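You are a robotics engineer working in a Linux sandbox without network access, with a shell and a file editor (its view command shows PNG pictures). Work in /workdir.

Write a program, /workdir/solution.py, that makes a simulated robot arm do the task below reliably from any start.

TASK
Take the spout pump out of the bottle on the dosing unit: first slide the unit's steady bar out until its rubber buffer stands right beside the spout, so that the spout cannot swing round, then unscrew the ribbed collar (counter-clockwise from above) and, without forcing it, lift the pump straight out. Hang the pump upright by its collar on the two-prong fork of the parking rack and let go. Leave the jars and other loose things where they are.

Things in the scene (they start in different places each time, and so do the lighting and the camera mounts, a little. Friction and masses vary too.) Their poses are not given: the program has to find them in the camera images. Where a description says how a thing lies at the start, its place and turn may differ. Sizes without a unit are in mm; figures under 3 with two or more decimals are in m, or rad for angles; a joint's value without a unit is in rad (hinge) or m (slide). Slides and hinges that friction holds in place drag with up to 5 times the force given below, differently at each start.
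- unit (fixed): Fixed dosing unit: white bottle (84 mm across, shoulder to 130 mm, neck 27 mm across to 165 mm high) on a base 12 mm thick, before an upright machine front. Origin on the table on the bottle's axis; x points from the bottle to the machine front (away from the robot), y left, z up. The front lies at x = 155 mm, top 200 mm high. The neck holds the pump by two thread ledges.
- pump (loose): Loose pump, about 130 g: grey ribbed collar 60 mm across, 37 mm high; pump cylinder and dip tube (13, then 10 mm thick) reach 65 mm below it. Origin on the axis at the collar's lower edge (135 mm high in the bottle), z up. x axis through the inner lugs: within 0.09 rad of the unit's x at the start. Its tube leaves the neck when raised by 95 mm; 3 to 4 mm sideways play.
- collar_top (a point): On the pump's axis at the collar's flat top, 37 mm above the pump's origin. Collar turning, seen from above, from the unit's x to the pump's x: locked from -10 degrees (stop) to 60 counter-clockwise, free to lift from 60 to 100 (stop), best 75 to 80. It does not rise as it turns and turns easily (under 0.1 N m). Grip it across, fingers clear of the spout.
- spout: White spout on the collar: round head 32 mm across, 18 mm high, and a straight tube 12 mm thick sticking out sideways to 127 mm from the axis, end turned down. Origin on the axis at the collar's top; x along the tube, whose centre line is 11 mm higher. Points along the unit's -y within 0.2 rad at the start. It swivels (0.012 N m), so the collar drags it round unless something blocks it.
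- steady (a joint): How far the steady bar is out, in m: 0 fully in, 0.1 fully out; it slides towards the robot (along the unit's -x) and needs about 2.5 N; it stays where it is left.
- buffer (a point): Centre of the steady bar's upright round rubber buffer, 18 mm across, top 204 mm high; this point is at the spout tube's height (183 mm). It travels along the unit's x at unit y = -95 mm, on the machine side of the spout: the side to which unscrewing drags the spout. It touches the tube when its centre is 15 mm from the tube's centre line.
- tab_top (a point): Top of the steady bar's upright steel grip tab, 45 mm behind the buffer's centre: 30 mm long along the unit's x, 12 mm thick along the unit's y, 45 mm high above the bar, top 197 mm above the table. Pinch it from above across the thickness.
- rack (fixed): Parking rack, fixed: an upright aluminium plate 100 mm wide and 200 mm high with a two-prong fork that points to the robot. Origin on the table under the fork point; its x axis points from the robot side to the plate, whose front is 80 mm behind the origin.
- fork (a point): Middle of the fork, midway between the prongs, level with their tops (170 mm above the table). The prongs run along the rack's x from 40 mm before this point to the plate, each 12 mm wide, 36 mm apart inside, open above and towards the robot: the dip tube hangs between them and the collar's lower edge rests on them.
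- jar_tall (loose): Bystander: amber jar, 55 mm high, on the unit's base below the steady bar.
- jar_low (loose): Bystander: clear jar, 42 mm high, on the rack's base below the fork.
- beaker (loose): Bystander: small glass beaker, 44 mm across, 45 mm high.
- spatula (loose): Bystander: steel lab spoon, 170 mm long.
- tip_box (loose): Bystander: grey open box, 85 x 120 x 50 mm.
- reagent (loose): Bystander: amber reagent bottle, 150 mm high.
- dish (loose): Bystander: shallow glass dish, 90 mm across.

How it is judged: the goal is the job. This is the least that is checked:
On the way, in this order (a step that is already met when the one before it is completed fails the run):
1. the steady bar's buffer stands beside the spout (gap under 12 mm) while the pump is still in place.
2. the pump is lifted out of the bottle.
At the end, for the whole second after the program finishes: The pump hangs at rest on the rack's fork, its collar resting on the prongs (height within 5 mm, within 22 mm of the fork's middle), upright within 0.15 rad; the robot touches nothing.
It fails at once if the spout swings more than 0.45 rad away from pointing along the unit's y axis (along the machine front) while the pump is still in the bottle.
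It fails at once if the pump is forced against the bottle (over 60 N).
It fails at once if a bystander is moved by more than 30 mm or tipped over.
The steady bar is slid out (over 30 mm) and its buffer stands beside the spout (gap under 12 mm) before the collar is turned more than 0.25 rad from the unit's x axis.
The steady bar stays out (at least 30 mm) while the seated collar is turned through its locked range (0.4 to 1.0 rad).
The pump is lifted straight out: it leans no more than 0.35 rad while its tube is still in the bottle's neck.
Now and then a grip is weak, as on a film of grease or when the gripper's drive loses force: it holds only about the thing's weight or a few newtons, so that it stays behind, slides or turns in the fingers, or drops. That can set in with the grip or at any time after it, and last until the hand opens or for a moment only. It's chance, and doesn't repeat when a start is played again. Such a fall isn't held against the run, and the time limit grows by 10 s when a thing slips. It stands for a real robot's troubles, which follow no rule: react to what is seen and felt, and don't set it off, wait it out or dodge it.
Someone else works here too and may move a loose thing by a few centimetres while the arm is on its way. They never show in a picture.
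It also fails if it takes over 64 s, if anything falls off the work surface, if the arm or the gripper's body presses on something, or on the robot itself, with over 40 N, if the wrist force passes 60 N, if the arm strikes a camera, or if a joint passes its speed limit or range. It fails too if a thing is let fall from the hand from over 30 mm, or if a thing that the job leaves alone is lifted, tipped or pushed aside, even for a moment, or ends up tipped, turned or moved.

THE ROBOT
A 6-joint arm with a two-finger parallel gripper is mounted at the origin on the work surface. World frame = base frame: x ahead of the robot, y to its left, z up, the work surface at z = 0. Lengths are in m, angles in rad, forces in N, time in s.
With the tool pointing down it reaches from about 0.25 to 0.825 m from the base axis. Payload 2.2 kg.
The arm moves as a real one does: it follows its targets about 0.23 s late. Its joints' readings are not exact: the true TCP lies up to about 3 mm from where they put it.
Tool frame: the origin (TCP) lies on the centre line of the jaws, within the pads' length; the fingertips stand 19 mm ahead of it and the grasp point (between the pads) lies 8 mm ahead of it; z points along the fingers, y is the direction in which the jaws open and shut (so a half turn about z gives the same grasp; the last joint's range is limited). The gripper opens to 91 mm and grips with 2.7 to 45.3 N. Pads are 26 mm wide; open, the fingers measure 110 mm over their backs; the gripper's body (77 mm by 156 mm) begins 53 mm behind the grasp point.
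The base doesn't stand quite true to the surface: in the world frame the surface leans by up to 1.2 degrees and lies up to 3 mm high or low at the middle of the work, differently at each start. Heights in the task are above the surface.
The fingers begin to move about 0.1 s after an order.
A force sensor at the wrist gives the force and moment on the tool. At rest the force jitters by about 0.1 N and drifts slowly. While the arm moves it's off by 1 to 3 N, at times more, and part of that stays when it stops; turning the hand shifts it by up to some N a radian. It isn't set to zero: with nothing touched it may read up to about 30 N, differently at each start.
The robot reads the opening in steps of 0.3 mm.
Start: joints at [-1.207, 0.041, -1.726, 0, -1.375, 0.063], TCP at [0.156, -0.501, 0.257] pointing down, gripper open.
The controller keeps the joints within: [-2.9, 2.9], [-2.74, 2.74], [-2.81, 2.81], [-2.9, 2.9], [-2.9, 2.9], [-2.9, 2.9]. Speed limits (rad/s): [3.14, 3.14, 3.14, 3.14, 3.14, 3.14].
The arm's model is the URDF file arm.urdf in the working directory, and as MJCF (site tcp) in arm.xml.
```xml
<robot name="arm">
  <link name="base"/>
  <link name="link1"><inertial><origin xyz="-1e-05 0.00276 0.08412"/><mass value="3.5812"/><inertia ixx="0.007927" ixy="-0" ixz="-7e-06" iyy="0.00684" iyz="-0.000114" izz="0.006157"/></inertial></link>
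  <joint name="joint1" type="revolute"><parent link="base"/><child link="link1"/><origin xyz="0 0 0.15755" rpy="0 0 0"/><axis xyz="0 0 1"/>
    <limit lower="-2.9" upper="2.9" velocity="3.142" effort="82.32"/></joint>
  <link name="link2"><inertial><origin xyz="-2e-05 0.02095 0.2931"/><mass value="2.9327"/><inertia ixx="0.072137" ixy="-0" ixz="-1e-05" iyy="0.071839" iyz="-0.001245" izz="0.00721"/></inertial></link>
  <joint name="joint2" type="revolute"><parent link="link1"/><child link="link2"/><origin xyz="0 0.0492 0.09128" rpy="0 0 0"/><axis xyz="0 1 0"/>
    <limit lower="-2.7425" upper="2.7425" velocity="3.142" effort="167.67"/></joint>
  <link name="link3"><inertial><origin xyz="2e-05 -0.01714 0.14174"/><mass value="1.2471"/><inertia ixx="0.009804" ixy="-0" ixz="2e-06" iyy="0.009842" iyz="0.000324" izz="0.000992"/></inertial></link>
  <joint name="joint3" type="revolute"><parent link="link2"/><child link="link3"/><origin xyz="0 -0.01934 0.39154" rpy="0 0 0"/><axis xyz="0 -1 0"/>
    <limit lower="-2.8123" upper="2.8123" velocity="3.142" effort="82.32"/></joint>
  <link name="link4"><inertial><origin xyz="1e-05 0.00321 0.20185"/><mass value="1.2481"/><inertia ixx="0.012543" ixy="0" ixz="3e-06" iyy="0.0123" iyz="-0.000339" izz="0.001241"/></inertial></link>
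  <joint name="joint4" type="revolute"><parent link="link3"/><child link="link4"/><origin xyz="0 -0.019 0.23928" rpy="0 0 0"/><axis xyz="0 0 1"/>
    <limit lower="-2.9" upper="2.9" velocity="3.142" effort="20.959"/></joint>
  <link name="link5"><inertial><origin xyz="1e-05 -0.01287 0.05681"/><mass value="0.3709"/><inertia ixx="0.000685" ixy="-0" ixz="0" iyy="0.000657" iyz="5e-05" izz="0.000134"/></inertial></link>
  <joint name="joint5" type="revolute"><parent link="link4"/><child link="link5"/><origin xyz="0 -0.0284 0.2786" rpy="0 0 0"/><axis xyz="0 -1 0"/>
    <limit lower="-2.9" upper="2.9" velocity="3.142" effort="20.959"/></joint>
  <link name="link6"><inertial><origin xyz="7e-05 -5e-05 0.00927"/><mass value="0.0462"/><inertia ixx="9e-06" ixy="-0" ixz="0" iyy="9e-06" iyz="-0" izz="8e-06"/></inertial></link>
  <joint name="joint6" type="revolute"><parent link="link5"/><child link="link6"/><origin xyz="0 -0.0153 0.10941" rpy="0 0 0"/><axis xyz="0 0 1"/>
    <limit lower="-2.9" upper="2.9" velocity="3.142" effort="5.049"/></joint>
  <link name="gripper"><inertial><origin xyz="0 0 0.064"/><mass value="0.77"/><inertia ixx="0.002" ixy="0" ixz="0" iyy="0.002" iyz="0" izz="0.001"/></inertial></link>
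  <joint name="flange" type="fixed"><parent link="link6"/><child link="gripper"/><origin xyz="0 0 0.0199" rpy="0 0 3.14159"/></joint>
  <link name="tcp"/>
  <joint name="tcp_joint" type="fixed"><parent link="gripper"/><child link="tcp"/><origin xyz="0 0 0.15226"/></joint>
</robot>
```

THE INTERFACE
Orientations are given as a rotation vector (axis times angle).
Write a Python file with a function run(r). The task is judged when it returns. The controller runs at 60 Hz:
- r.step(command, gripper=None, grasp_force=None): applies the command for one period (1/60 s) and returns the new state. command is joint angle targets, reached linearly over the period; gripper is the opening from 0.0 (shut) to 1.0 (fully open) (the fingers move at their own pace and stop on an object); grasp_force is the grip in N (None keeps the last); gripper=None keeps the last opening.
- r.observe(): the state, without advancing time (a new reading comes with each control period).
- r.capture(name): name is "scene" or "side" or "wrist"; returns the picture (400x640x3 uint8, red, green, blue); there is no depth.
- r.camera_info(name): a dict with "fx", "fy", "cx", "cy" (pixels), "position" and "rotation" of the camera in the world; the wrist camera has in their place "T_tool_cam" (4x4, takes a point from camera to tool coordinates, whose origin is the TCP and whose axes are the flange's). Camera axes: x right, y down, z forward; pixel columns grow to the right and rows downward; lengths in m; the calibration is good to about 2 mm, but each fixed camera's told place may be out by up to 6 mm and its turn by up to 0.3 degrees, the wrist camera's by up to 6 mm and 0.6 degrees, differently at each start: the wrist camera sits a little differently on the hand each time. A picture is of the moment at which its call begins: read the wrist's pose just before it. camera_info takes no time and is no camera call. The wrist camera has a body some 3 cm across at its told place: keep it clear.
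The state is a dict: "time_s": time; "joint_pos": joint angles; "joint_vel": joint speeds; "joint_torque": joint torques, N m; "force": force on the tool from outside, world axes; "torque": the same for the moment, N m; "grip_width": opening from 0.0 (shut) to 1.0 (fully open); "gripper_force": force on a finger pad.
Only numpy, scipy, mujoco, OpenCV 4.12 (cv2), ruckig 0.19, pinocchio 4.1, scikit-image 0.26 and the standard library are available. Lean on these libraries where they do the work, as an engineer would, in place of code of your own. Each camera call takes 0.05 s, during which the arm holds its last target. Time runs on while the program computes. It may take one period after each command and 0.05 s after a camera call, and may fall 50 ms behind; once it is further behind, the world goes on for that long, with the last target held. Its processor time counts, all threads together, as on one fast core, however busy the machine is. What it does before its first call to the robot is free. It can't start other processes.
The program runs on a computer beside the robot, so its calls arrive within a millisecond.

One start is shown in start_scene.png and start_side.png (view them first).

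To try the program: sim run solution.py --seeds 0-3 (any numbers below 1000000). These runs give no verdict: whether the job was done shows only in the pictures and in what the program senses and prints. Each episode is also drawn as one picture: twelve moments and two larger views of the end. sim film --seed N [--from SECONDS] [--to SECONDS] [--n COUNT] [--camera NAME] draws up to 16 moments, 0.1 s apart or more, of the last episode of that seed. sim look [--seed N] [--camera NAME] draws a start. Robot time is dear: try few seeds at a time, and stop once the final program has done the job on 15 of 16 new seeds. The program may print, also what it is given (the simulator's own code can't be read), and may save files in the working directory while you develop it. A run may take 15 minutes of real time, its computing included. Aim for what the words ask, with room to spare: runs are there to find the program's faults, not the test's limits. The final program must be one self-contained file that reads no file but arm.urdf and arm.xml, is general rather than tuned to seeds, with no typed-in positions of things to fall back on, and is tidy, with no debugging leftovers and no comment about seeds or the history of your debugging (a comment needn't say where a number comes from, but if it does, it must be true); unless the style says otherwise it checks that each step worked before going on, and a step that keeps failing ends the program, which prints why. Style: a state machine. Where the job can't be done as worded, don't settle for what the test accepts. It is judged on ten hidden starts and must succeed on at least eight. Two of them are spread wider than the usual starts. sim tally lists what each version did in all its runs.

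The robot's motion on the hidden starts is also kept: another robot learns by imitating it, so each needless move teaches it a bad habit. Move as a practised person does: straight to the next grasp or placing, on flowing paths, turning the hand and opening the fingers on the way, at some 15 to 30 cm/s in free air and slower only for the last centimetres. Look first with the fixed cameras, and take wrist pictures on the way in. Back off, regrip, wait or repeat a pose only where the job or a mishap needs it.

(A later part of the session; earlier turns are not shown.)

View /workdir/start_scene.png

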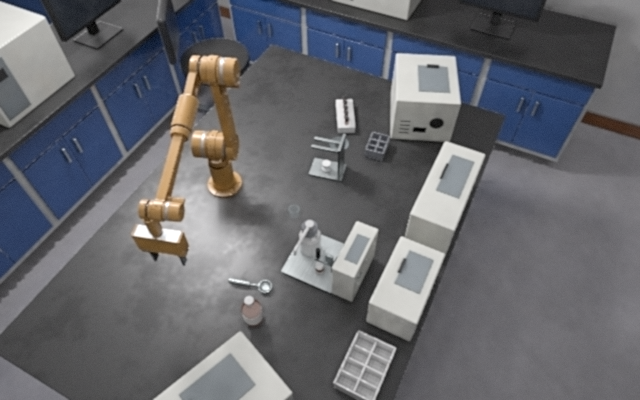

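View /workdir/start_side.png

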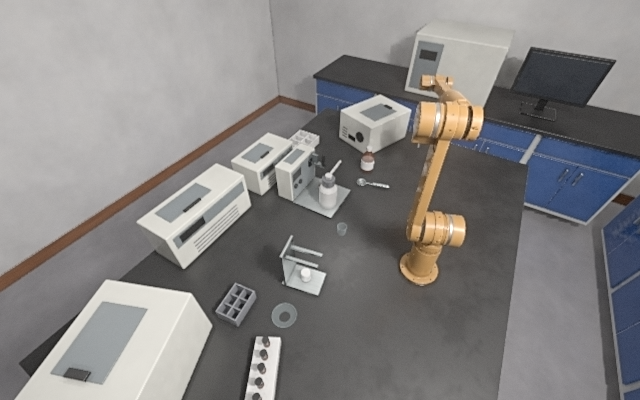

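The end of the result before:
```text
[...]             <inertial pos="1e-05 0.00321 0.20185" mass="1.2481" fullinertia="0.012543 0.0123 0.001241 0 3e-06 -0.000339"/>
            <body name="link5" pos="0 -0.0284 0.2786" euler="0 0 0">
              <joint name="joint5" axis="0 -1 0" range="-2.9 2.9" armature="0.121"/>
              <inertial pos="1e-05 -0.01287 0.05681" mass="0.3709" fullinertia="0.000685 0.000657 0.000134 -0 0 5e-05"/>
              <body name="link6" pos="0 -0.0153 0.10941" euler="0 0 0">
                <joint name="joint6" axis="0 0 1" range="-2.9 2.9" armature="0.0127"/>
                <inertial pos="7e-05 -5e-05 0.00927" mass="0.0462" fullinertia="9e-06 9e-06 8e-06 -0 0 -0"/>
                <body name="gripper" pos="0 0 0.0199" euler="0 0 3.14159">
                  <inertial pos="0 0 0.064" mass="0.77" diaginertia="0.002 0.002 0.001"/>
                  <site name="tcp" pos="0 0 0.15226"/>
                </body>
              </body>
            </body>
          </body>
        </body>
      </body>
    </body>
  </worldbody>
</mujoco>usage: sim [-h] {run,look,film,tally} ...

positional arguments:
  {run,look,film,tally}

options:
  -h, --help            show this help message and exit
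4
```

```bash
cd /workdir; for c in run look film tally; do sim $c --help; done; ls pics; python -c "
import cv2
for n,b in (('scene',(260,110,420,320)),('side',(250,120,410,330))):
    im=cv2.imread(f'start_{n}.png'); print(im.shape)
    cv2.imwrite(f'/tmp/z_{n}.png',cv2.resize(im[b[1]:b[3],b[0]:b[2]],None,fx=5,fy=5,interpolation=cv2.INTER_CUBIC))
"; env | grep -i -E 'mujoco|gl'; python -V; pip list 2>/dev/null
```

View /tmp/z_scene.png

View /tmp/z_side.png

```text
usage: sim run [-h] [--seeds SEEDS] [--film] program

positional arguments:
  program

options:
  -h, --help     show this help message and exit
  --seeds SEEDS
  --film
usage: sim look [-h] [--seed SEED] [--camera CAMERA]

options:
  -h, --help       show this help message and exit
  --seed SEED
  --camera CAMERA
usage: sim film [-h] [--seed SEED] [--from START] [--to STOP] [--n N]
                [--camera CAMERA]

options:
  -h, --help       show this help message and exit
  --seed SEED
  --from START
  --to STOP
  --n N
  --camera CAMERA
usage: sim tally [-h] [program]

positional arguments:
  program

options:
  -h, --help  show this help message and exit
(400, 640, 3)
(400, 640, 3)
MUJOCO_GL=disable
Python 3.13.15
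```

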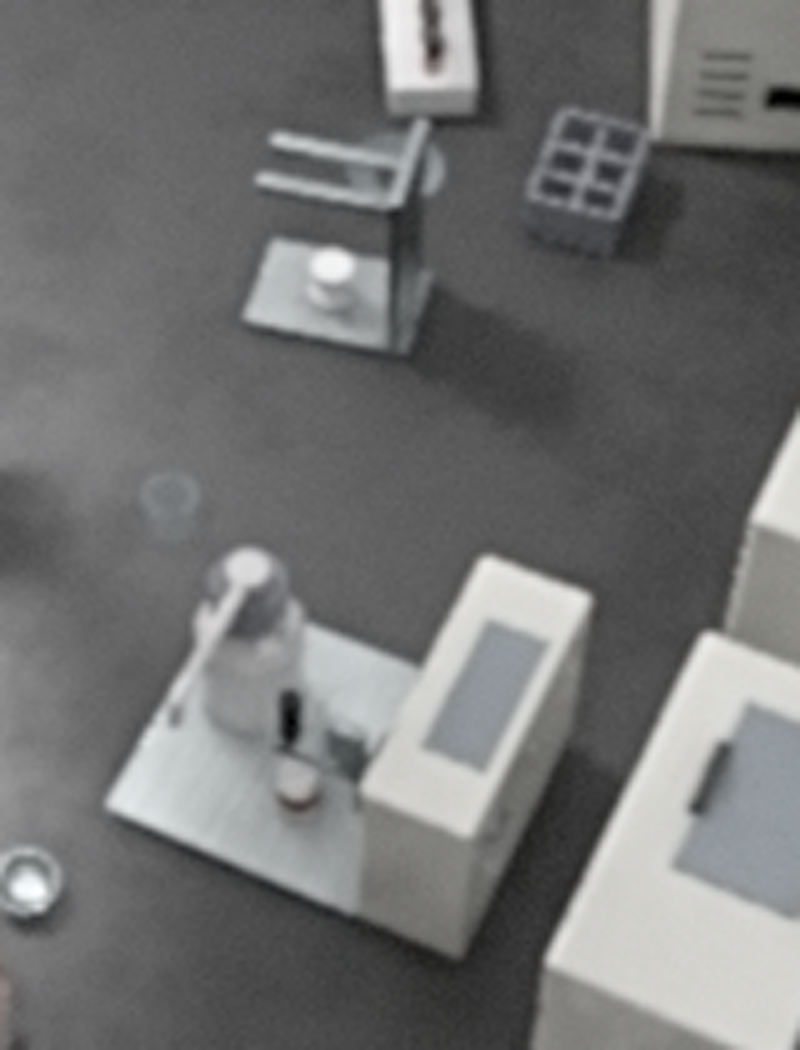

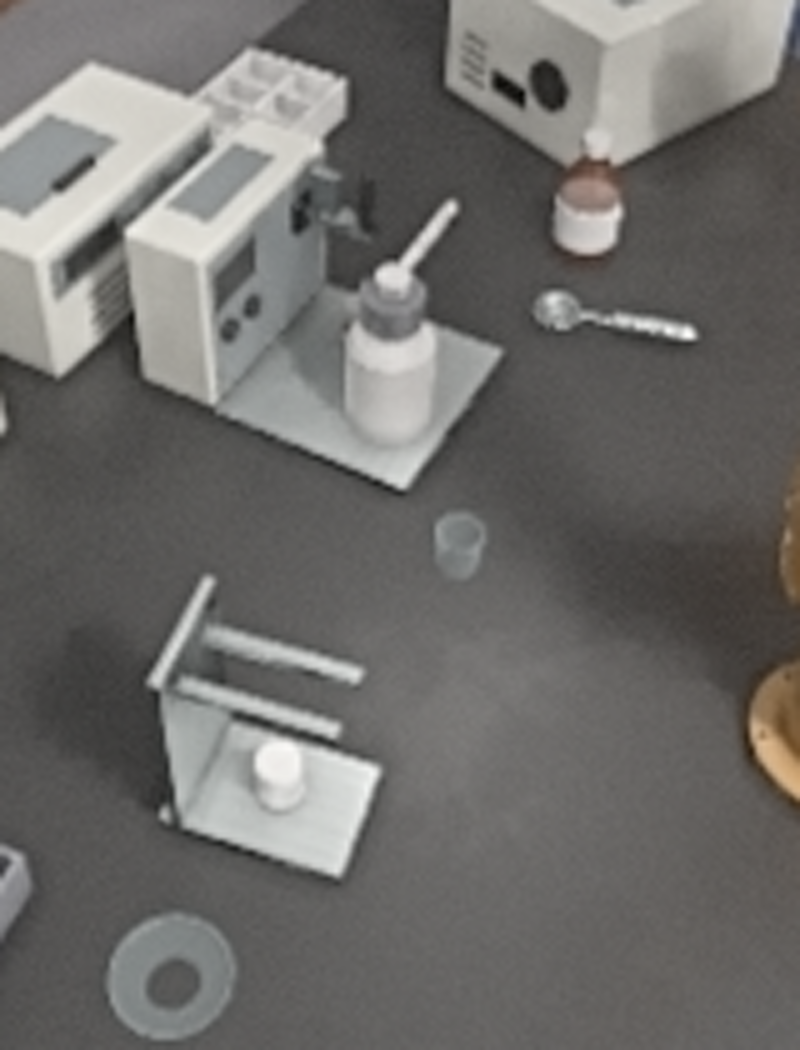

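```bash
cd /workdir; time sim look --seed 1; sim look --seed 2 --camera wrist; ls -la pics
```

```text
picture: /workdir/pics/look_1.png
picture: /workdir/pics/look_2.png
total 660
drwxr-xr-x 2 agent agent   4096 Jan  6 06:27 .
drwxr-xr-x 3 agent agent   4096 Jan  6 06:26 ..
-rw-r--r-- 1 agent agent 342790 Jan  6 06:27 look_1.png
-rw-r--r-- 1 agent agent 320912 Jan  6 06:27 look_2.png

real	0m4.397s
user	0m0.049s
sys	0m0.024s
```

View /workdir/pics/look_1.png

View /workdir/pics/look_2.png

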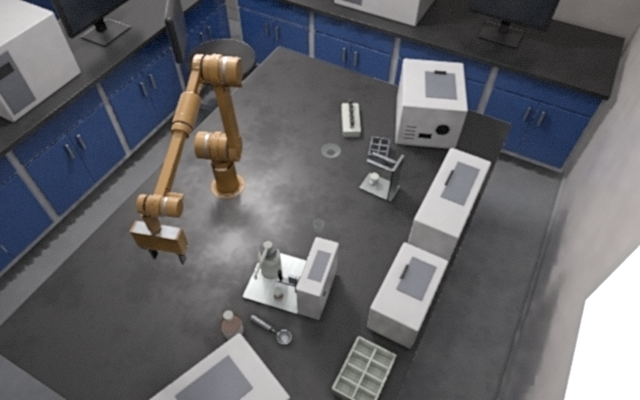

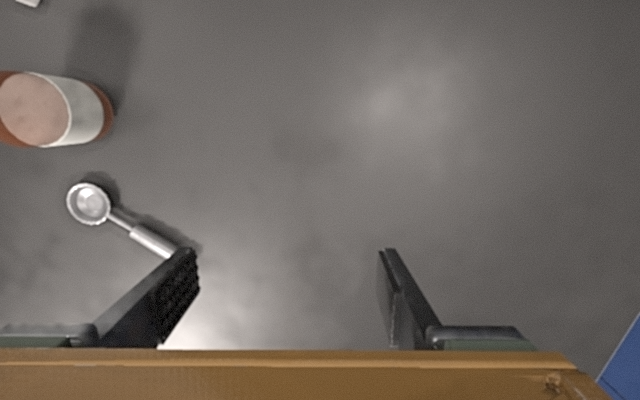

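```bash
cd /workdir; mkdir -p dev data; cat > dev/probe0.py <<'E'
import numpy as np, pickle, os, time
def run(r):
    d={'state':r.observe()}
    for c in ('scene','side','wrist'):
        d[c]=r.capture(c); d[c+'_info']=r.camera_info(c)
    n=len([f for f in os.listdir('/workdir/data') if f.startswith('s0_')])
    fn=f"/workdir/data/s0_{abs(d['scene_info']['position'][0]):.6f}.pkl"
    pickle.dump(d,open(fn,'wb'))
    np.set_printoptions(precision=4,suppress=True)
    print(fn)
    print({k:v for k,v in d.items() if k.endswith('info') or k=='state'})
E
time sim run dev/probe0.py --seeds 0-2
```

```text
seed 0: ran (1.45 s)
  peaks (forces smoothed over 0.04 s; joint_speed as a share of its limit): {'wrist_N': 0.02, 'joint_speed': 0.0}
  printed:
    /workdir/data/s0_0.989584.pkl
    {'state': {'time_s': 0.0, 'joint_pos': array([-1.2074,  0.0416, -1.7271,  0.0001, -1.3746,  0.0626]), 'joint_vel': array([ 0.0009, -0.0005, -0.002 , -0.0009, -0.0015, -0.0003]), 'joint_torque': array([ -0.0626, -19.6435,  17.3108,  -0.4662,  -0.0031,   0.0022]), 'force': array([  4.0355,   7.8151, -13.094 ]), 'torque': array([ 0.2641, -0.0126,  0.0747]), 'gripper_force': 0.0, 'grip_width': 1.0015549715286902}, 'scene_info': {'fx': 482.5007968807497, 'fy': 482.5007968807497, 'cx': 317.0591517756425, 'cy': 200.3186505879179, 'position': array([ 0.9896, -1.0123,  1.6673]), 'rotation': array([-2.4219, -0.6207,  0.2039])}, 'side_info': {'fx': 289.3230546860466, 'fy': 289.3230546860466, 'cx': 320.7480510653824, 'cy': 202.13403428055463, 'position': array([0.0072, 0.7409, 1.0258]), 'rotation': array([-0.747 ,  2.6429, -1.0676])}, 'wrist_info': {'fx': 323.6904629864037, 'fy': 323.6904629864037, 'cx': 321.9434764826529, 'cy': 205.217185994659, 'T_tool_cam': array([[ 0.0001, -0.9624, -0.2717,  0.0749],
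           [ 1.    ,  0.0003, -0.0008,  0.0191],
           [ 0.0009, -0.2717,  0.9624, -0.132 ],
           [ 0.    ,  0.    ,  0.    ,  1.    ]])}}
seed 1: ran (1.45 s)
  peaks (forces smoothed over 0.04 s; joint_speed as a share of its limit): {'wrist_N': 0.02, 'joint_speed': 0.0}
  printed:
    /workdir/data/s0_1.019275.pkl
    {'state': {'time_s': 0.0, 'joint_pos': array([-1.2074,  0.0416, -1.7271,  0.0001, -1.3746,  0.0626]), 'joint_vel': array([-0.0003,  0.0004, -0.0015, -0.0003,  0.0018,  0.0015]), 'joint_torque': array([  0.2225, -19.7883,  12.7792,  -0.4316,  -0.0068,   0.0055]), 'force': array([ 1.1801, -7.4083, -3.3753]), 'torque': array([ 0.0257, -0.0009,  0.0223]), 'gripper_force': 0.0, 'grip_width': 1.0015549715286902}, 'scene_info': {'fx': 482.5007968807497, 'fy': 482.5007968807497, 'cx': 317.0591517756425, 'cy': 200.3186505879179, 'position': array([ 1.0193, -1.0156,  1.631 ]), 'rotation': array([-2.4102, -0.6064,  0.2254])}, 'side_info': {'fx': 289.3230546860466, 'fy': 289.3230546860466, 'cx': 320.7480510653824, 'cy': 202.13403428055463, 'position': array([0.0231, 0.7681, 1.0364]), 'rotation': array([-0.7004,  2.6622, -1.0673])}, 'wrist_info': {'fx': 323.6904629864037, 'fy': 323.6904629864037, 'cx': 321.9434764826529, 'cy': 205.217185994659, 'T_tool_cam': array([[ 0.0001, -0.9624, -0.2717,  0.0749],
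           [ 1.    ,  0.0003, -0.0008,  0.0191],
           [ 0.0009, -0.2717,  0.9624, -0.132 ],
           [ 0.    ,  0.    ,  0.    ,  1.    ]])}}
seed 2: ran (1.45 s)
  peaks (forces smoothed over 0.04 s; joint_speed as a share of its limit): {'wrist_N': 0.02, 'joint_speed': 0.0}
  printed:
    /workdir/data/s0_1.001873.pkl
    {'state': {'time_s': 0.0, 'joint_pos': array([-1.2074,  0.0416, -1.7271,  0.0001, -1.3746,  0.0626]), 'joint_vel': array([-0.0005, -0.0007,  0.0008,  0.0004,  0.0011, -0.0014]), 'joint_torque': array([ -0.1329, -19.6259,  12.8063,  -0.4742,   0.0023,  -0.0041]), 'force': array([ -0.3012,  -2.8576, -11.2257]), 'torque': array([ 0.0563, -0.17  ,  0.0429]), 'gripper_force': 0.0, 'grip_width': 1.0015549715286902}, 'scene_info': {'fx': 482.5007968807497, 'fy': 482.5007968807497, 'cx': 317.0591517756425, 'cy': 200.3186505879179, 'position': array([ 1.0019, -1.0091,  1.6483]), 'rotation': array([-2.43  , -0.6055,  0.2136])}, 'side_info': {'fx': 289.3230546860466, 'fy': 289.3230546860466, 'cx': 320.7480510653824, 'cy': 202.13403428055463, 'position': array([-0.0006,  0.7554,  1.0608]), 'rotation': array([-0.7265,  2.6416, -1.0565])}, 'wrist_info': {'fx': 323.6904629864037, 'fy': 323.6904629864037, 'cx': 321.9434764826529, 'cy': 205.217185994659, 'T_tool_cam': array([[ 0.0001, -0.9624, -0.2717,  0.0749],
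           [ 1.    ,  0.0003, -0.0008,  0.0191],
           [ 0.0009, -0.2717,  0.9624, -0.132 ],
           [ 0.    ,  0.    ,  0.    ,  1.    ]])}}
3 run

real	0m6.106s
user	0m0.046s
sys	0m0.024s
```

```bash
cd /workdir; sed -i '/print({k/d' dev/probe0.py; sim run dev/probe0.py --seeds 3-23 > /tmp/p0.txt; python - <<'E'
import re,os
t=open('/tmp/p0.txt').read()
for s,f in re.findall(r'seed (\d+):.*?(/workdir/data/\S+)',t,re.S)+[(0,'/workdir/data/s0_0.989584.pkl'),(1,'/workdir/data/s0_1.019275.pkl'),(2,'/workdir/data/s0_1.001873.pkl')]:
    os.rename(f,f'/workdir/data/start_{int(s)}.pkl')
import pickle,cv2,numpy as np
for cam,b in (('scene',(200,90,440,350)),('side',(200,100,440,360))):
    ims=[pickle.load(open(f'data/start_{s}.pkl','rb'))[cam][b[1]:b[3],b[0]:b[2],::-1].copy() for s in range(24)]
    for i,m in enumerate(ims): cv2.putText(m,str(i),(5,20),0,.6,(0,255,255),2)
    cv2.imwrite(f'/tmp/m_{cam}.png',np.vstack([np.hstack(ims[i*6:i*6+6]) for i in range(4)]))
E
```

View /tmp/m_scene.png

View /tmp/m_side.png

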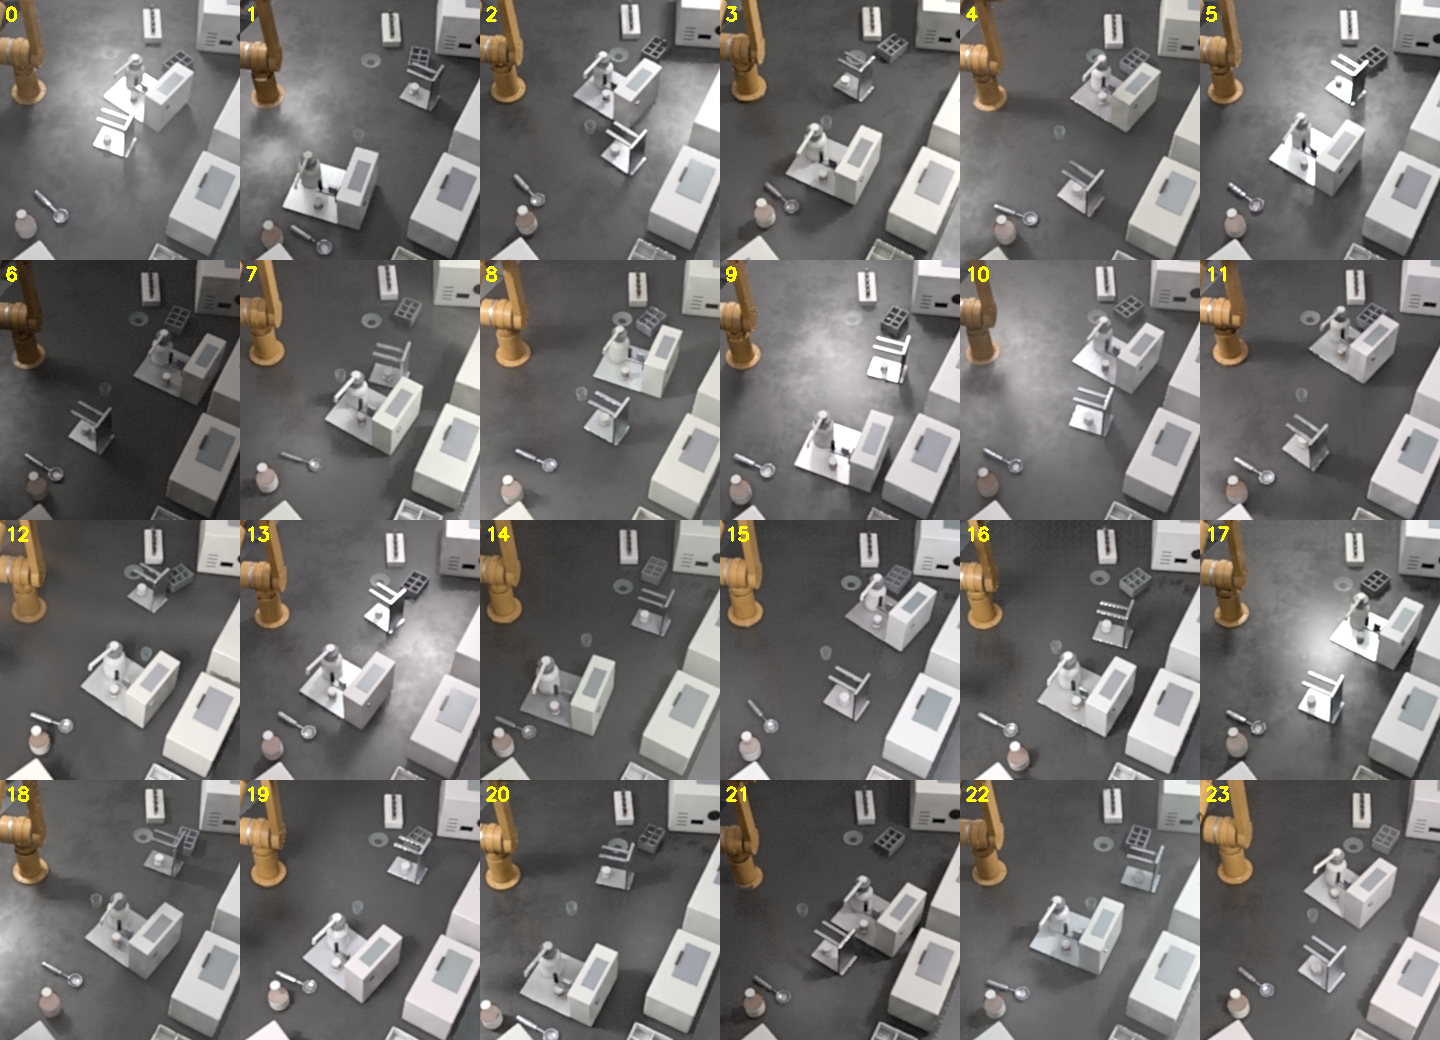

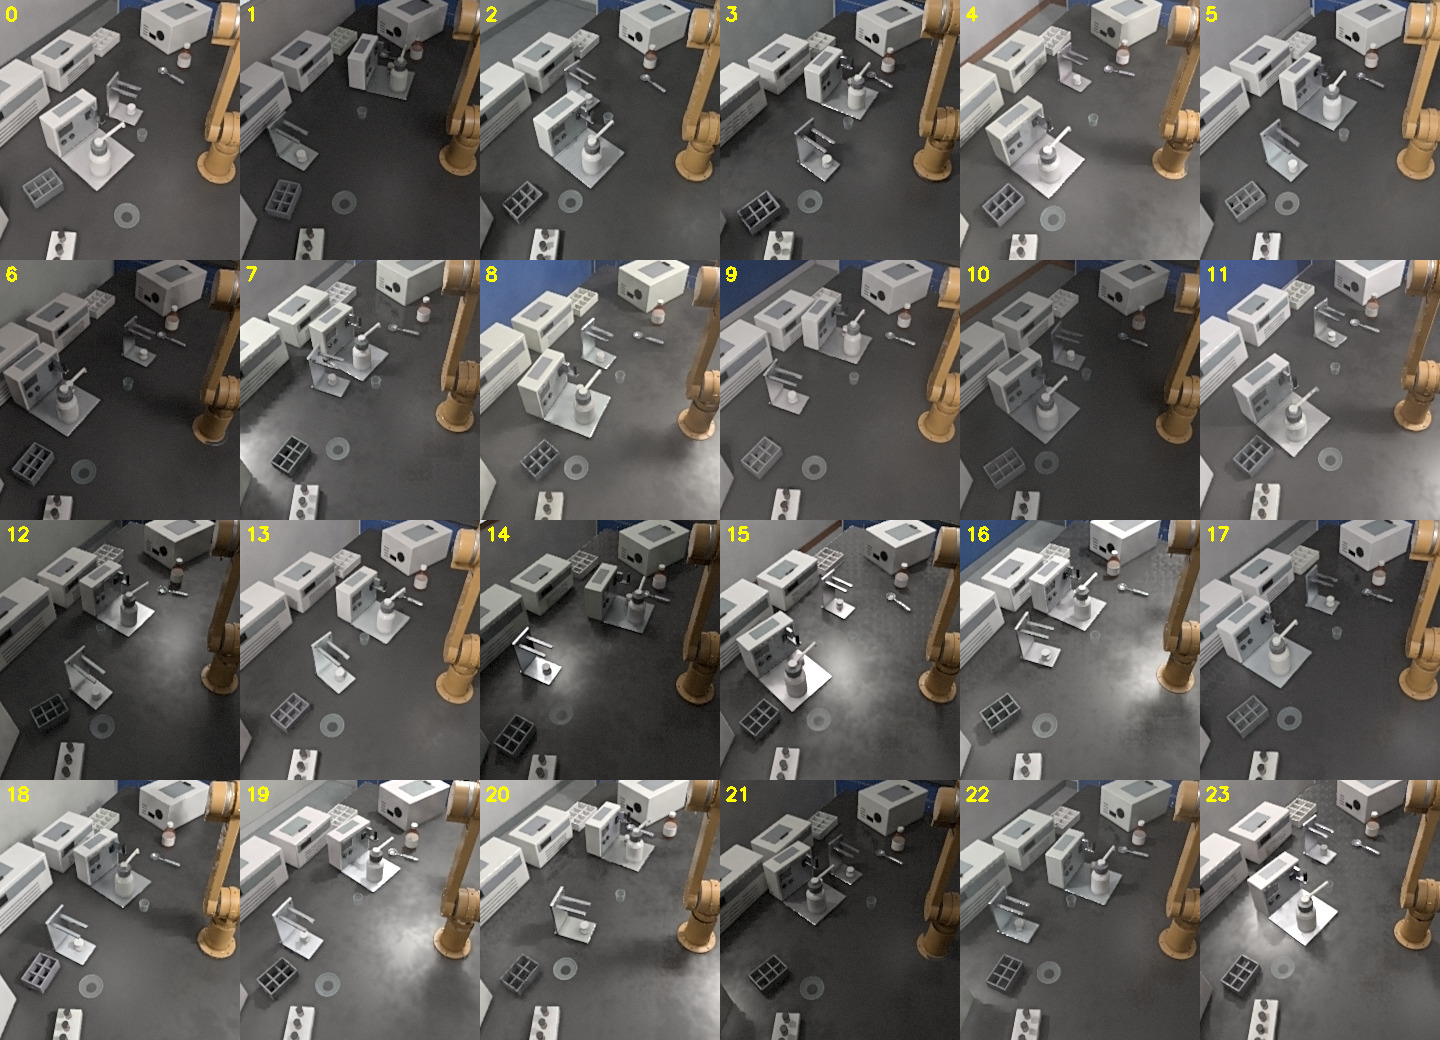

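```bash
cd /workdir; cat > dev/common.py <<'E'
import numpy as np, pickle, cv2
from scipy.spatial.transform import Rotation as Rot
np.set_printoptions(precision=4,suppress=True,linewidth=160)
def backproj(info,uv,z):
    R=Rot.from_rotvec(info['rotation']).as_matrix(); d=R@np.array([(uv[0]-info['cx'])/info['fx'],(uv[1]-info['cy'])/info['fy'],1])
    p=info['position']; return p+d*(z-p[2])/d[2]
E
python - <<'E'
import sys; sys.path.insert(0,'dev')
from common import *
import pinocchio as pin
m=pin.buildModelFromUrdf('arm.urdf'); d=m.createData(); f=m.getFrameId('tcp')
pin.framesForwardKinematics(m,d,np.array([-1.207, 0.041, -1.726, 0, -1.375, 0.063])); print(d.oMf[f])
for s,head,fork in ((11,(1342-1200+200,310-260+90),(1303-1200+200,425-260+90)),(19,(338-240+200,917-780+90),(407-240+200,845-780+90))):
    D=pickle.load(open(f'data/start_{s}.pkl','rb'))
    print(backproj(D['scene_info'],head,.19),backproj(D['scene_info'],fork,.17))
E
```

```text
  R =
    0.296283      -0.9551 -0.000144944
     -0.9551    -0.296283  0.000380687
-0.000406538  2.56448e-05           -1
  p =  0.155718 -0.501277  0.257512

[0.3783 0.2954 0.19  ] [ 0.5094 -0.2481  0.17  ]
[ 0.4502 -0.1554  0.19  ] [0.4992 0.3215 0.17  ]
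```

```bash
cd /workdir; cat > dev/probe1.py <<'E'
import numpy as np, pickle, os, pinocchio as pin
from scipy.spatial.transform import Rotation as Rot
m=pin.buildModelFromUrdf('arm.urdf'); d=m.createData(); F=m.getFrameId('tcp')
def fk(q):
    pin.framesForwardKinematics(m,d,q); return d.oMf[F].homogeneous.copy()
def ik(p,R,q):
    q=q.copy()
    for _ in range(50):
        T=fk(q); e=np.r_[p-T[:3,3],pin.log3(R@T[:3,:3].T)]
        if np.abs(e).max()<1e-6: break
        J=pin.computeFrameJacobian(m,d,q,F,pin.LOCAL_WORLD_ALIGNED)
        s=np.linalg.solve(J,e); q+=s*min(1,.3/np.abs(s).max())
    return q
def down(yaw,tilt=0): return Rot.from_euler('z',yaw).as_matrix()@Rot.from_euler('y',tilt).as_matrix()@np.diag([1,-1,-1.])
def run(r):
    print(os.getcwd(), globals().get('__file__'))
    out=[];log=[]
    def cap(c):
        s=r.observe(); out.append(dict(cam=c,state=s,T=fk(s['joint_pos']),img=r.capture(c),info=r.camera_info(c)))
    cap('scene');cap('side');cap('wrist')
    q=r.observe()['joint_pos'].copy()
    U=np.array([.45,-.155]);K=np.array([.5,.32])
    P=[(U+[0,-.05],.36,0,0,1),(U+[.08,-.09],.28,0,0,.5),(U+[-.02,-.08],.25,0,0,.5),(U+[0,0],.24,.9,0,1),(U+[0,0],.24,-1.3,0,0),(U+[-.1,0],.28,0,-.7,1),(U+[0.03,-.2],.27,1.57,-.7,1),
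       (K,.36,0.3,0,1),(K,.26,1.8,0,1),(K+[-.08,-.02],.25,0.3,-.7,1)]
    for xy,z,yaw,tilt,g in P:
        q1=ik(np.r_[xy,z],down(yaw,tilt),q); n=int(60*max(.9,np.abs(q1-q).max()/.9))
        for i in range(n+25):
            t=min(1,(i+1)/n); t=t**3*(10-15*t+6*t*t); c=q+(q1-q)*t
            s=r.step(c,gripper=float(g)); log.append((c,g,s))
        q=q1; cap('wrist')
    pickle.dump((out,log),open('/workdir/data/probe1.pkl','wb'))
E
sim run dev/probe1.py --seeds 19; python - <<'E'
import pickle,cv2,numpy as np
out,log=pickle.load(open('/workdir/data/probe1.pkl','rb'))
ims=[o['img'][:,:,::-1] for o in out[3:]]
cv2.imwrite('/tmp/a.png',np.vstack([np.hstack(ims[0:2]),np.hstack(ims[2:4]),np.hstack(ims[4:6])]))
cv2.imwrite('/tmp/b.png',np.vstack([np.hstack(ims[6:8]),np.hstack(ims[8:10])]))
E
```

View /tmp/a.png

View /tmp/b.png

```text
seed 19: ran (22.77 s)
  peaks (forces smoothed over 0.04 s; joint_speed as a share of its limit): {'wrist_N': 1.87, 'joint_speed': 0.53}
  printed:
    /workdir /workdir/dev/probe1.py
seed 19 drawn, picture: /workdir/pics/film_25_19.png
1 run
```

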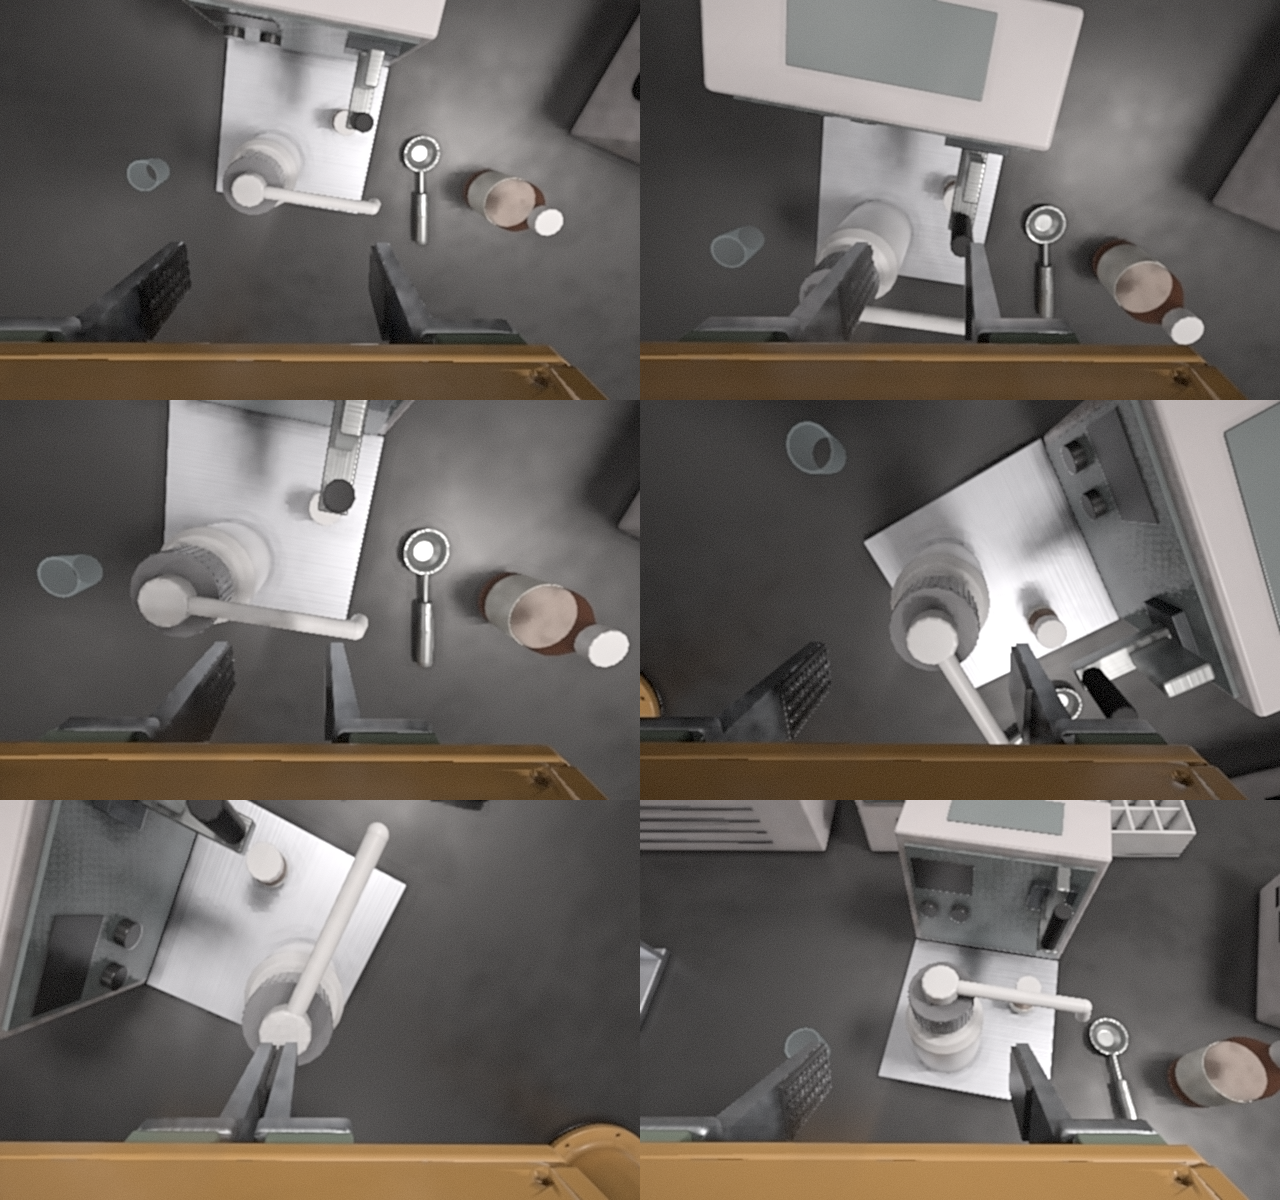

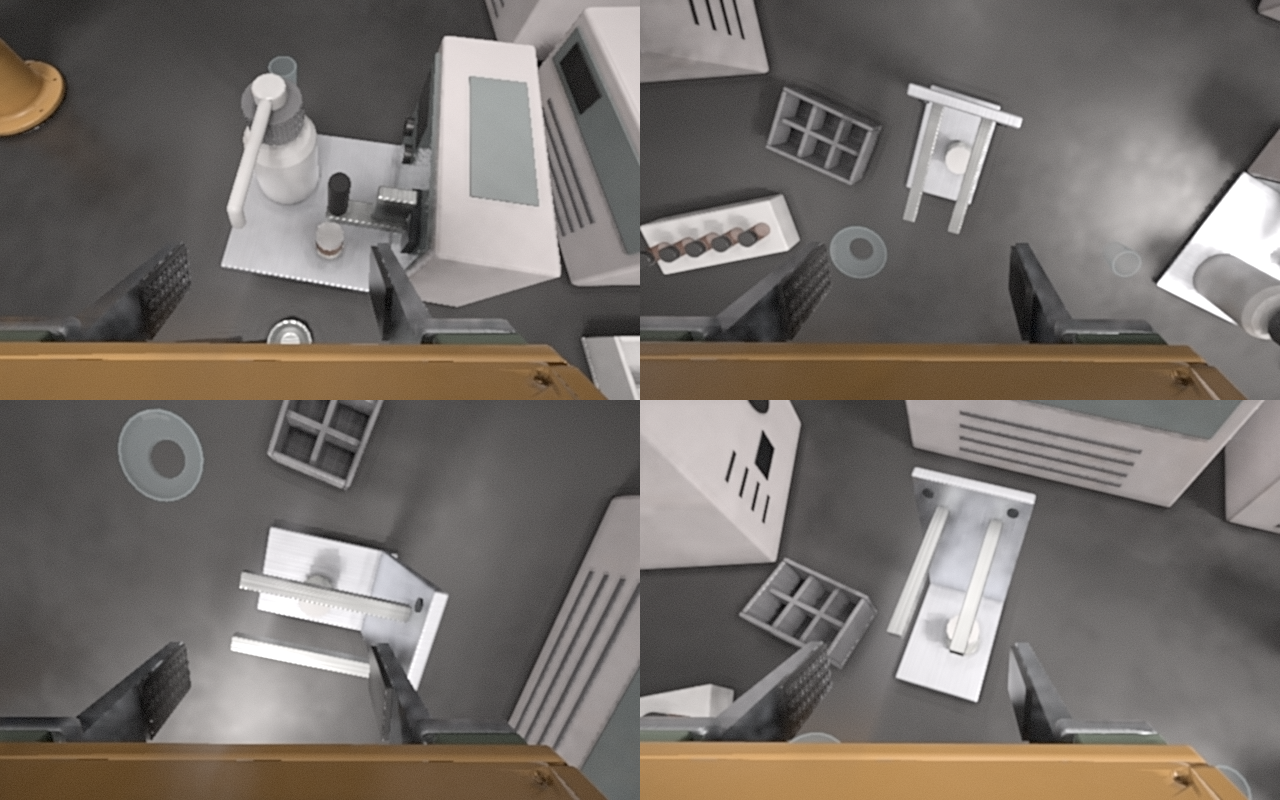

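```bash
cd /workdir; cat > dev/meas.py <<'E'
import sys; sys.path.insert(0,'dev')
from common import *
out,log=pickle.load(open('data/probe1.pkl','rb'))
W=out[3:]
def ray(i,uv):
    o=W[i];T=o['T']@o['info']['T_tool_cam'];I=o['info']
    return T[:3,3],T[:3,:3]@np.array([(uv[0]%640-I['cx'])/I['fx'],(uv[1]%400-I['cy'])/I['fy'],1])
def bp(i,uv,z):
    p,d=ray(i,uv); return p+d*(z-p[2])/d[2]
def tri(*a):
    A=np.zeros((3,3));b=np.zeros(3)
    for i,uv in a:
        p,d=ray(i,uv);d/=np.linalg.norm(d);M=np.eye(3)-np.outer(d,d);A+=M;b+=M@p
    return np.linalg.solve(A,b)
head=tri((0,(247,189)),(2,(163,602)),(3,(930,640)),(5,(939,979)),(6,(268,87)));print(head)
a=bp(1,(706,90),.2);b=bp(1,(1052,151),.2); yaw=np.arctan2(*(a-b)[1::-1])-np.pi/2;print(yaw)
R=Rot.from_euler('z',yaw).as_matrix();O=np.r_[head[:2],0]
u=lambda p:(R.T@(p-O)*1000).round(1)
print('mach',u(a),u(b),u(bp(1,(1083,11),.2)),u(bp(6,(444,37),.2)),u(bp(6,(535,45),.2)),u(bp(6,(558,274),.2)))
print('panel',[u(bp(1,p,.2)) for p in ((786,66),(981,101),(997,13))],[u(bp(6,p,.2)) for p in ((469,76),(527,81),(538,206),(471,197))])
print('base',u(tri((3,(864,540)),(5,(879,1075)),(0,(217,190)))),u(tri((4,(405,885)),(6,(222,265)))),u(tri((3,(1040,440)),(4,(147,983)),(5,(916,940)))),u(tri((2,(385,435)),(5,(1058,961)))))
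print('buffer',u(tri((0,(363,122)),(2,(339,497)),(5,(1065,912)),(6,(339,183)))))
print('tab',u(tri((1,(972,175)),(3,(1188,681)),(6,(398,195)))))
print('spout end',u(tri((0,(375,207)),(2,(360,629)),(4,(379,830)),(5,(1086,1006)))), u(tri((6,(237,220)),(5,(1084,1018)))))
print('barend',u(tri((4,(254,818)),(2,(352,516)))),u(tri((4,(245,851)),(2,(320,513)),(6,(329,216)))))
p1=tri((7,(909,220)),(8,(241,579)),(9,(893,632)));p2=tri((7,(954,232)),(8,(232,642)),(9,(958,652)))
a=tri((7,(908,95)),(9,(912,474)));b=tri((7,(1019,127)),(9,(1035,505)));print(p1,p2,a,b)
yaw=np.arctan2(*(a-b)[1::-1])-np.pi/2;R=Rot.from_euler('z',yaw).as_matrix();O=(a+b)/2-R@[.08,0,0];O[2]=0;print(O,yaw)
print([u(p) for p in (p1,p2,a,b)],u(tri((7,(911,84)),(9,(914,467)))),u(tri((9,(895,677)),(8,(271,527)),(7,(907,185)))),u(tri((9,(978,701)),(8,(258,609)))),u(bp(7,(1000,106),.008)),u(bp(8,(396,555),.008)))
import sys
c=np.array([l[0] for l in log]);q=np.array([l[2]['joint_pos'] for l in log]);t=np.array([l[2]['time_s'] for l in log]);f=np.array([l[2]['force'] for l in log]);tq=np.array([l[2]['torque'] for l in log]);g=np.array([l[2]['grip_width'] for l in log])
for i in list(range(0,110,5)): print(round(t[i],3),c[i],q[i]-c[i],f[i],tq[i])
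print(np.c_[t,[l[1] for l in log],g][85:130:2].T)
ims=[cv2.resize(W[i]['img'][y:y+200,x:x+260,::-1],None,fx=3,fy=3,interpolation=cv2.INTER_CUBIC) for i,x,y in ((6,200,60),(3,380,170),(2,110,70),(5,230,30))]
cv2.imwrite('/tmp/a.png',np.vstack([np.hstack(ims[0:2]),np.hstack(ims[2:4])]))
E
python dev/meas.py
```

View /tmp/a.png

```text
[ 0.4523 -0.1553  0.1897]
-0.17036545833074257
mach [155.3  78.5 200. ] [ 155.3 -142.6  200. ] [ 237.4 -140.6  200. ] [154.6  78.6 200. ] [240.6  82.  200. ] [ 234.3 -141.7  200. ]
panel [array([177.7,  29.9, 200. ]), array([178. , -91.1, 200. ]), array([227.8, -91.3, 200. ])] [array([177.7,  31.1, 200. ]), array([229. ,  33.7, 200. ]), array([226.1, -91.8, 200. ]), array([177.2, -92.5, 200. ])]
base [-55.1  81.7  11.2] [ -54.  -138.8   18.7] [156.5  78.9  13.5] [ 158.7 -139.1    9.5]
buffer [ 79.6 -96.3 201.3]
tab [125.7 -96.4 192.9]
spout end [   2.6 -125.3  181.6] [  -2.5 -127.9  166.4]
barend [  71.6 -107.9  159.9] [ 73.1 -90.8 126. ]
[0.4597 0.3444 0.1776] [0.46   0.2959 0.1743] [0.5785 0.3708 0.2084] [0.5816 0.2721 0.2028]
[0.5001 0.319  0.    ] 0.031196621287233883
[array([-39.6,  26.6, 177.6]), array([-40.9, -21.8, 174.3]), array([ 80. ,  49.4, 208.4]), array([ 80. , -49.4, 202.8])] [ 88.8  49.9 207.3] [-46.5  54.2  17.6] [-48.5 -45.   22. ] [102. -47.   8.] [99.2 49.3  8. ]
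0.167 [-1.2073  0.0416 -1.7271  0.0001 -1.3746  0.0626] [-0.  0. -0. -0.  0.  0.] [-3.1946 -8.1689  8.3924] [ 0.1622 -0.0309  0.035 ]
0.25 [-1.1986  0.0405 -1.726   0.0001 -1.3767  0.0582] [-0.0088  0.0011 -0.001   0.      0.0021  0.0044] [-3.0773 -8.2026  8.3617] [ 0.1703 -0.0262  0.0357]
0.333 [-1.1607  0.0359 -1.7217  0.0001 -1.3856  0.0392] [-0.0461  0.0058 -0.0054 -0.      0.011   0.0234] [-3.8157 -8.6361  8.5483] [0.1521 0.0114 0.0313]
0.417 [-1.0849  0.0266 -1.713   0.0001 -1.4035  0.0013] [-0.1115  0.0142 -0.0141 -0.0001  0.0286  0.0543] [-4.3464 -8.9172  8.3305] [0.0906 0.0475 0.0366]
0.5 [-0.9745  0.013  -1.7002  0.0001 -1.4296 -0.054 ] [-0.1905  0.0241 -0.0266 -0.      0.0464  0.0926] [-4.9496 -8.9218  7.0459] [0.1298 0.1015 0.033 ]
0.583 [-0.8407 -0.0035 -1.6848  0.0001 -1.4612 -0.1209] [-0.2654  0.0336 -0.0369 -0.      0.0638  0.1291] [-3.3614 -8.6607  6.204 ] [0.0755 0.1004 0.0497]
0.667 [-0.6998 -0.0208 -1.6686  0.0001 -1.4945 -0.1914] [-0.3185  0.0402 -0.0429  0.      0.0765  0.1554] [-3.1776 -9.4086  7.5106] [0.053  0.0788 0.0602]
0.75 [-0.5695 -0.0369 -1.6536  0.     -1.5253 -0.2566] [-0.3378  0.0426 -0.0448  0.0001  0.0815  0.1655] [-2.9154 -8.9052  7.9261] [0.0536 0.0174 0.086 ]
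0.833 [-0.4653 -0.0497 -1.6416  0.     -1.5499 -0.3088] [-0.3185  0.0402 -0.0424  0.0001  0.0775  0.157 ] [-3.0146 -8.6072  8.3084] [ 0.1045 -0.0216  0.1117]
0.917 [-0.3972 -0.0581 -1.6337  0.     -1.566  -0.3429] [-0.2646  0.0333 -0.0361  0.0002  0.0654  0.1317] [-1.9038 -7.6358  8.489 ] [ 0.1624 -0.0391  0.1215]
1.0 [-0.3662 -0.0619 -1.6302  0.     -1.5734 -0.3584] [-0.1887  0.0236 -0.0273  0.0002  0.0479  0.0954] [-1.0192 -6.9875  9.2927] [ 0.2171 -0.0281  0.1357]
1.083 [-0.361  -0.0625 -1.6295  0.     -1.5746 -0.361 ] [-0.1124  0.0139 -0.0185  0.0002  0.0302  0.0586] [-2.6315 -7.0623  8.5378] [0.2347 0.0107 0.1419]
1.167 [-0.361  -0.0625 -1.6295  0.     -1.5746 -0.361 ] [-0.0596  0.0072 -0.0125  0.0002  0.0179  0.0328] [-2.7735 -7.7294  9.3742] [0.2174 0.0294 0.146 ]
1.25 [-0.361  -0.0625 -1.6295  0.     -1.5746 -0.361 ] [-0.0301  0.0036 -0.0092  0.0002  0.0107  0.0178] [-3.8322 -7.893   8.4807] [0.1722 0.0574 0.137 ]
1.333 [-0.361  -0.0625 -1.6295  0.     -1.5746 -0.361 ] [-0.0154  0.0019 -0.0068  0.0002  0.006   0.0093] [-3.4411 -7.7281  8.3148] [0.1498 0.0741 0.1488]
1.417 [-0.361  -0.0625 -1.6295  0.     -1.5746 -0.361 ] [-0.0086  0.0012 -0.0044  0.0002  0.0034  0.0048] [-3.5513 -8.3874  8.3478] [0.1211 0.0776 0.1419]
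1.5 [-0.361  -0.0625 -1.6295  0.     -1.5746 -0.361 ] [-0.0054  0.0008 -0.0027  0.0002  0.002   0.0025] [-3.6691 -8.3353  8.3513] [0.1087 0.0972 0.1492]
1.633 [-0.3611 -0.0609 -1.6289  0.     -1.5736 -0.3611] [-0.0029 -0.0013 -0.0019  0.0001 -0.0001  0.001 ] [-3.7394 -8.2779  8.5914] [0.1088 0.0933 0.1469]
1.717 [-0.3617 -0.0511 -1.6249  0.     -1.5678 -0.3617] [-0.0014 -0.0111 -0.0053  0.0001 -0.0061  0.0012] [-3.5353 -8.3024  8.2399] [0.1072 0.1005 0.1428]
1.8 [-0.3631 -0.0298 -1.6162  0.     -1.5551 -0.3631] [ 0.0005 -0.0323 -0.0126  0.0001 -0.0188  0.0021] [-3.6967 -8.6801  8.2295] [0.1099 0.1078 0.1512]
1.883 [-0.3652  0.0024 -1.6032  0.     -1.536  -0.3652] [ 0.0027 -0.0591 -0.0215  0.0001 -0.0373  0.0035] [-4.4583 -7.9577  8.8213] [0.129  0.1637 0.1365]
1.967 [-0.3678  0.042  -1.5871  0.     -1.5125 -0.3678] [ 0.0053 -0.0815 -0.0305  0.0001 -0.0487  0.0049] [-3.3162 -8.1593  9.1782] [0.1117 0.1272 0.1457]
[[1.6333 1.6667 1.7    1.7333 1.7667 1.8    1.8333 1.8667 1.9    1.9333 1.9667 2.     2.0333 2.0667 2.1    2.1333 2.1667 2.2    2.2333 2.2667 2.3    2.3333
  2.3667]
 [0.5    0.5    0.5    0.5    0.5    0.5    0.5    0.5    0.5    0.5    0.5    0.5    0.5    0.5    0.5    0.5    0.5    0.5    0.5    0.5    0.5    0.5
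  0.5   ]
 [1.0016 0.9943 0.9727 0.9439 0.9079 0.8683 0.8286 0.789  0.7494 0.7097 0.6665 0.6269 0.5872 0.5476 0.5224 0.5116 0.5044 0.5044 0.5008 0.5008 0.5008 0.5008
  0.5008]]
```

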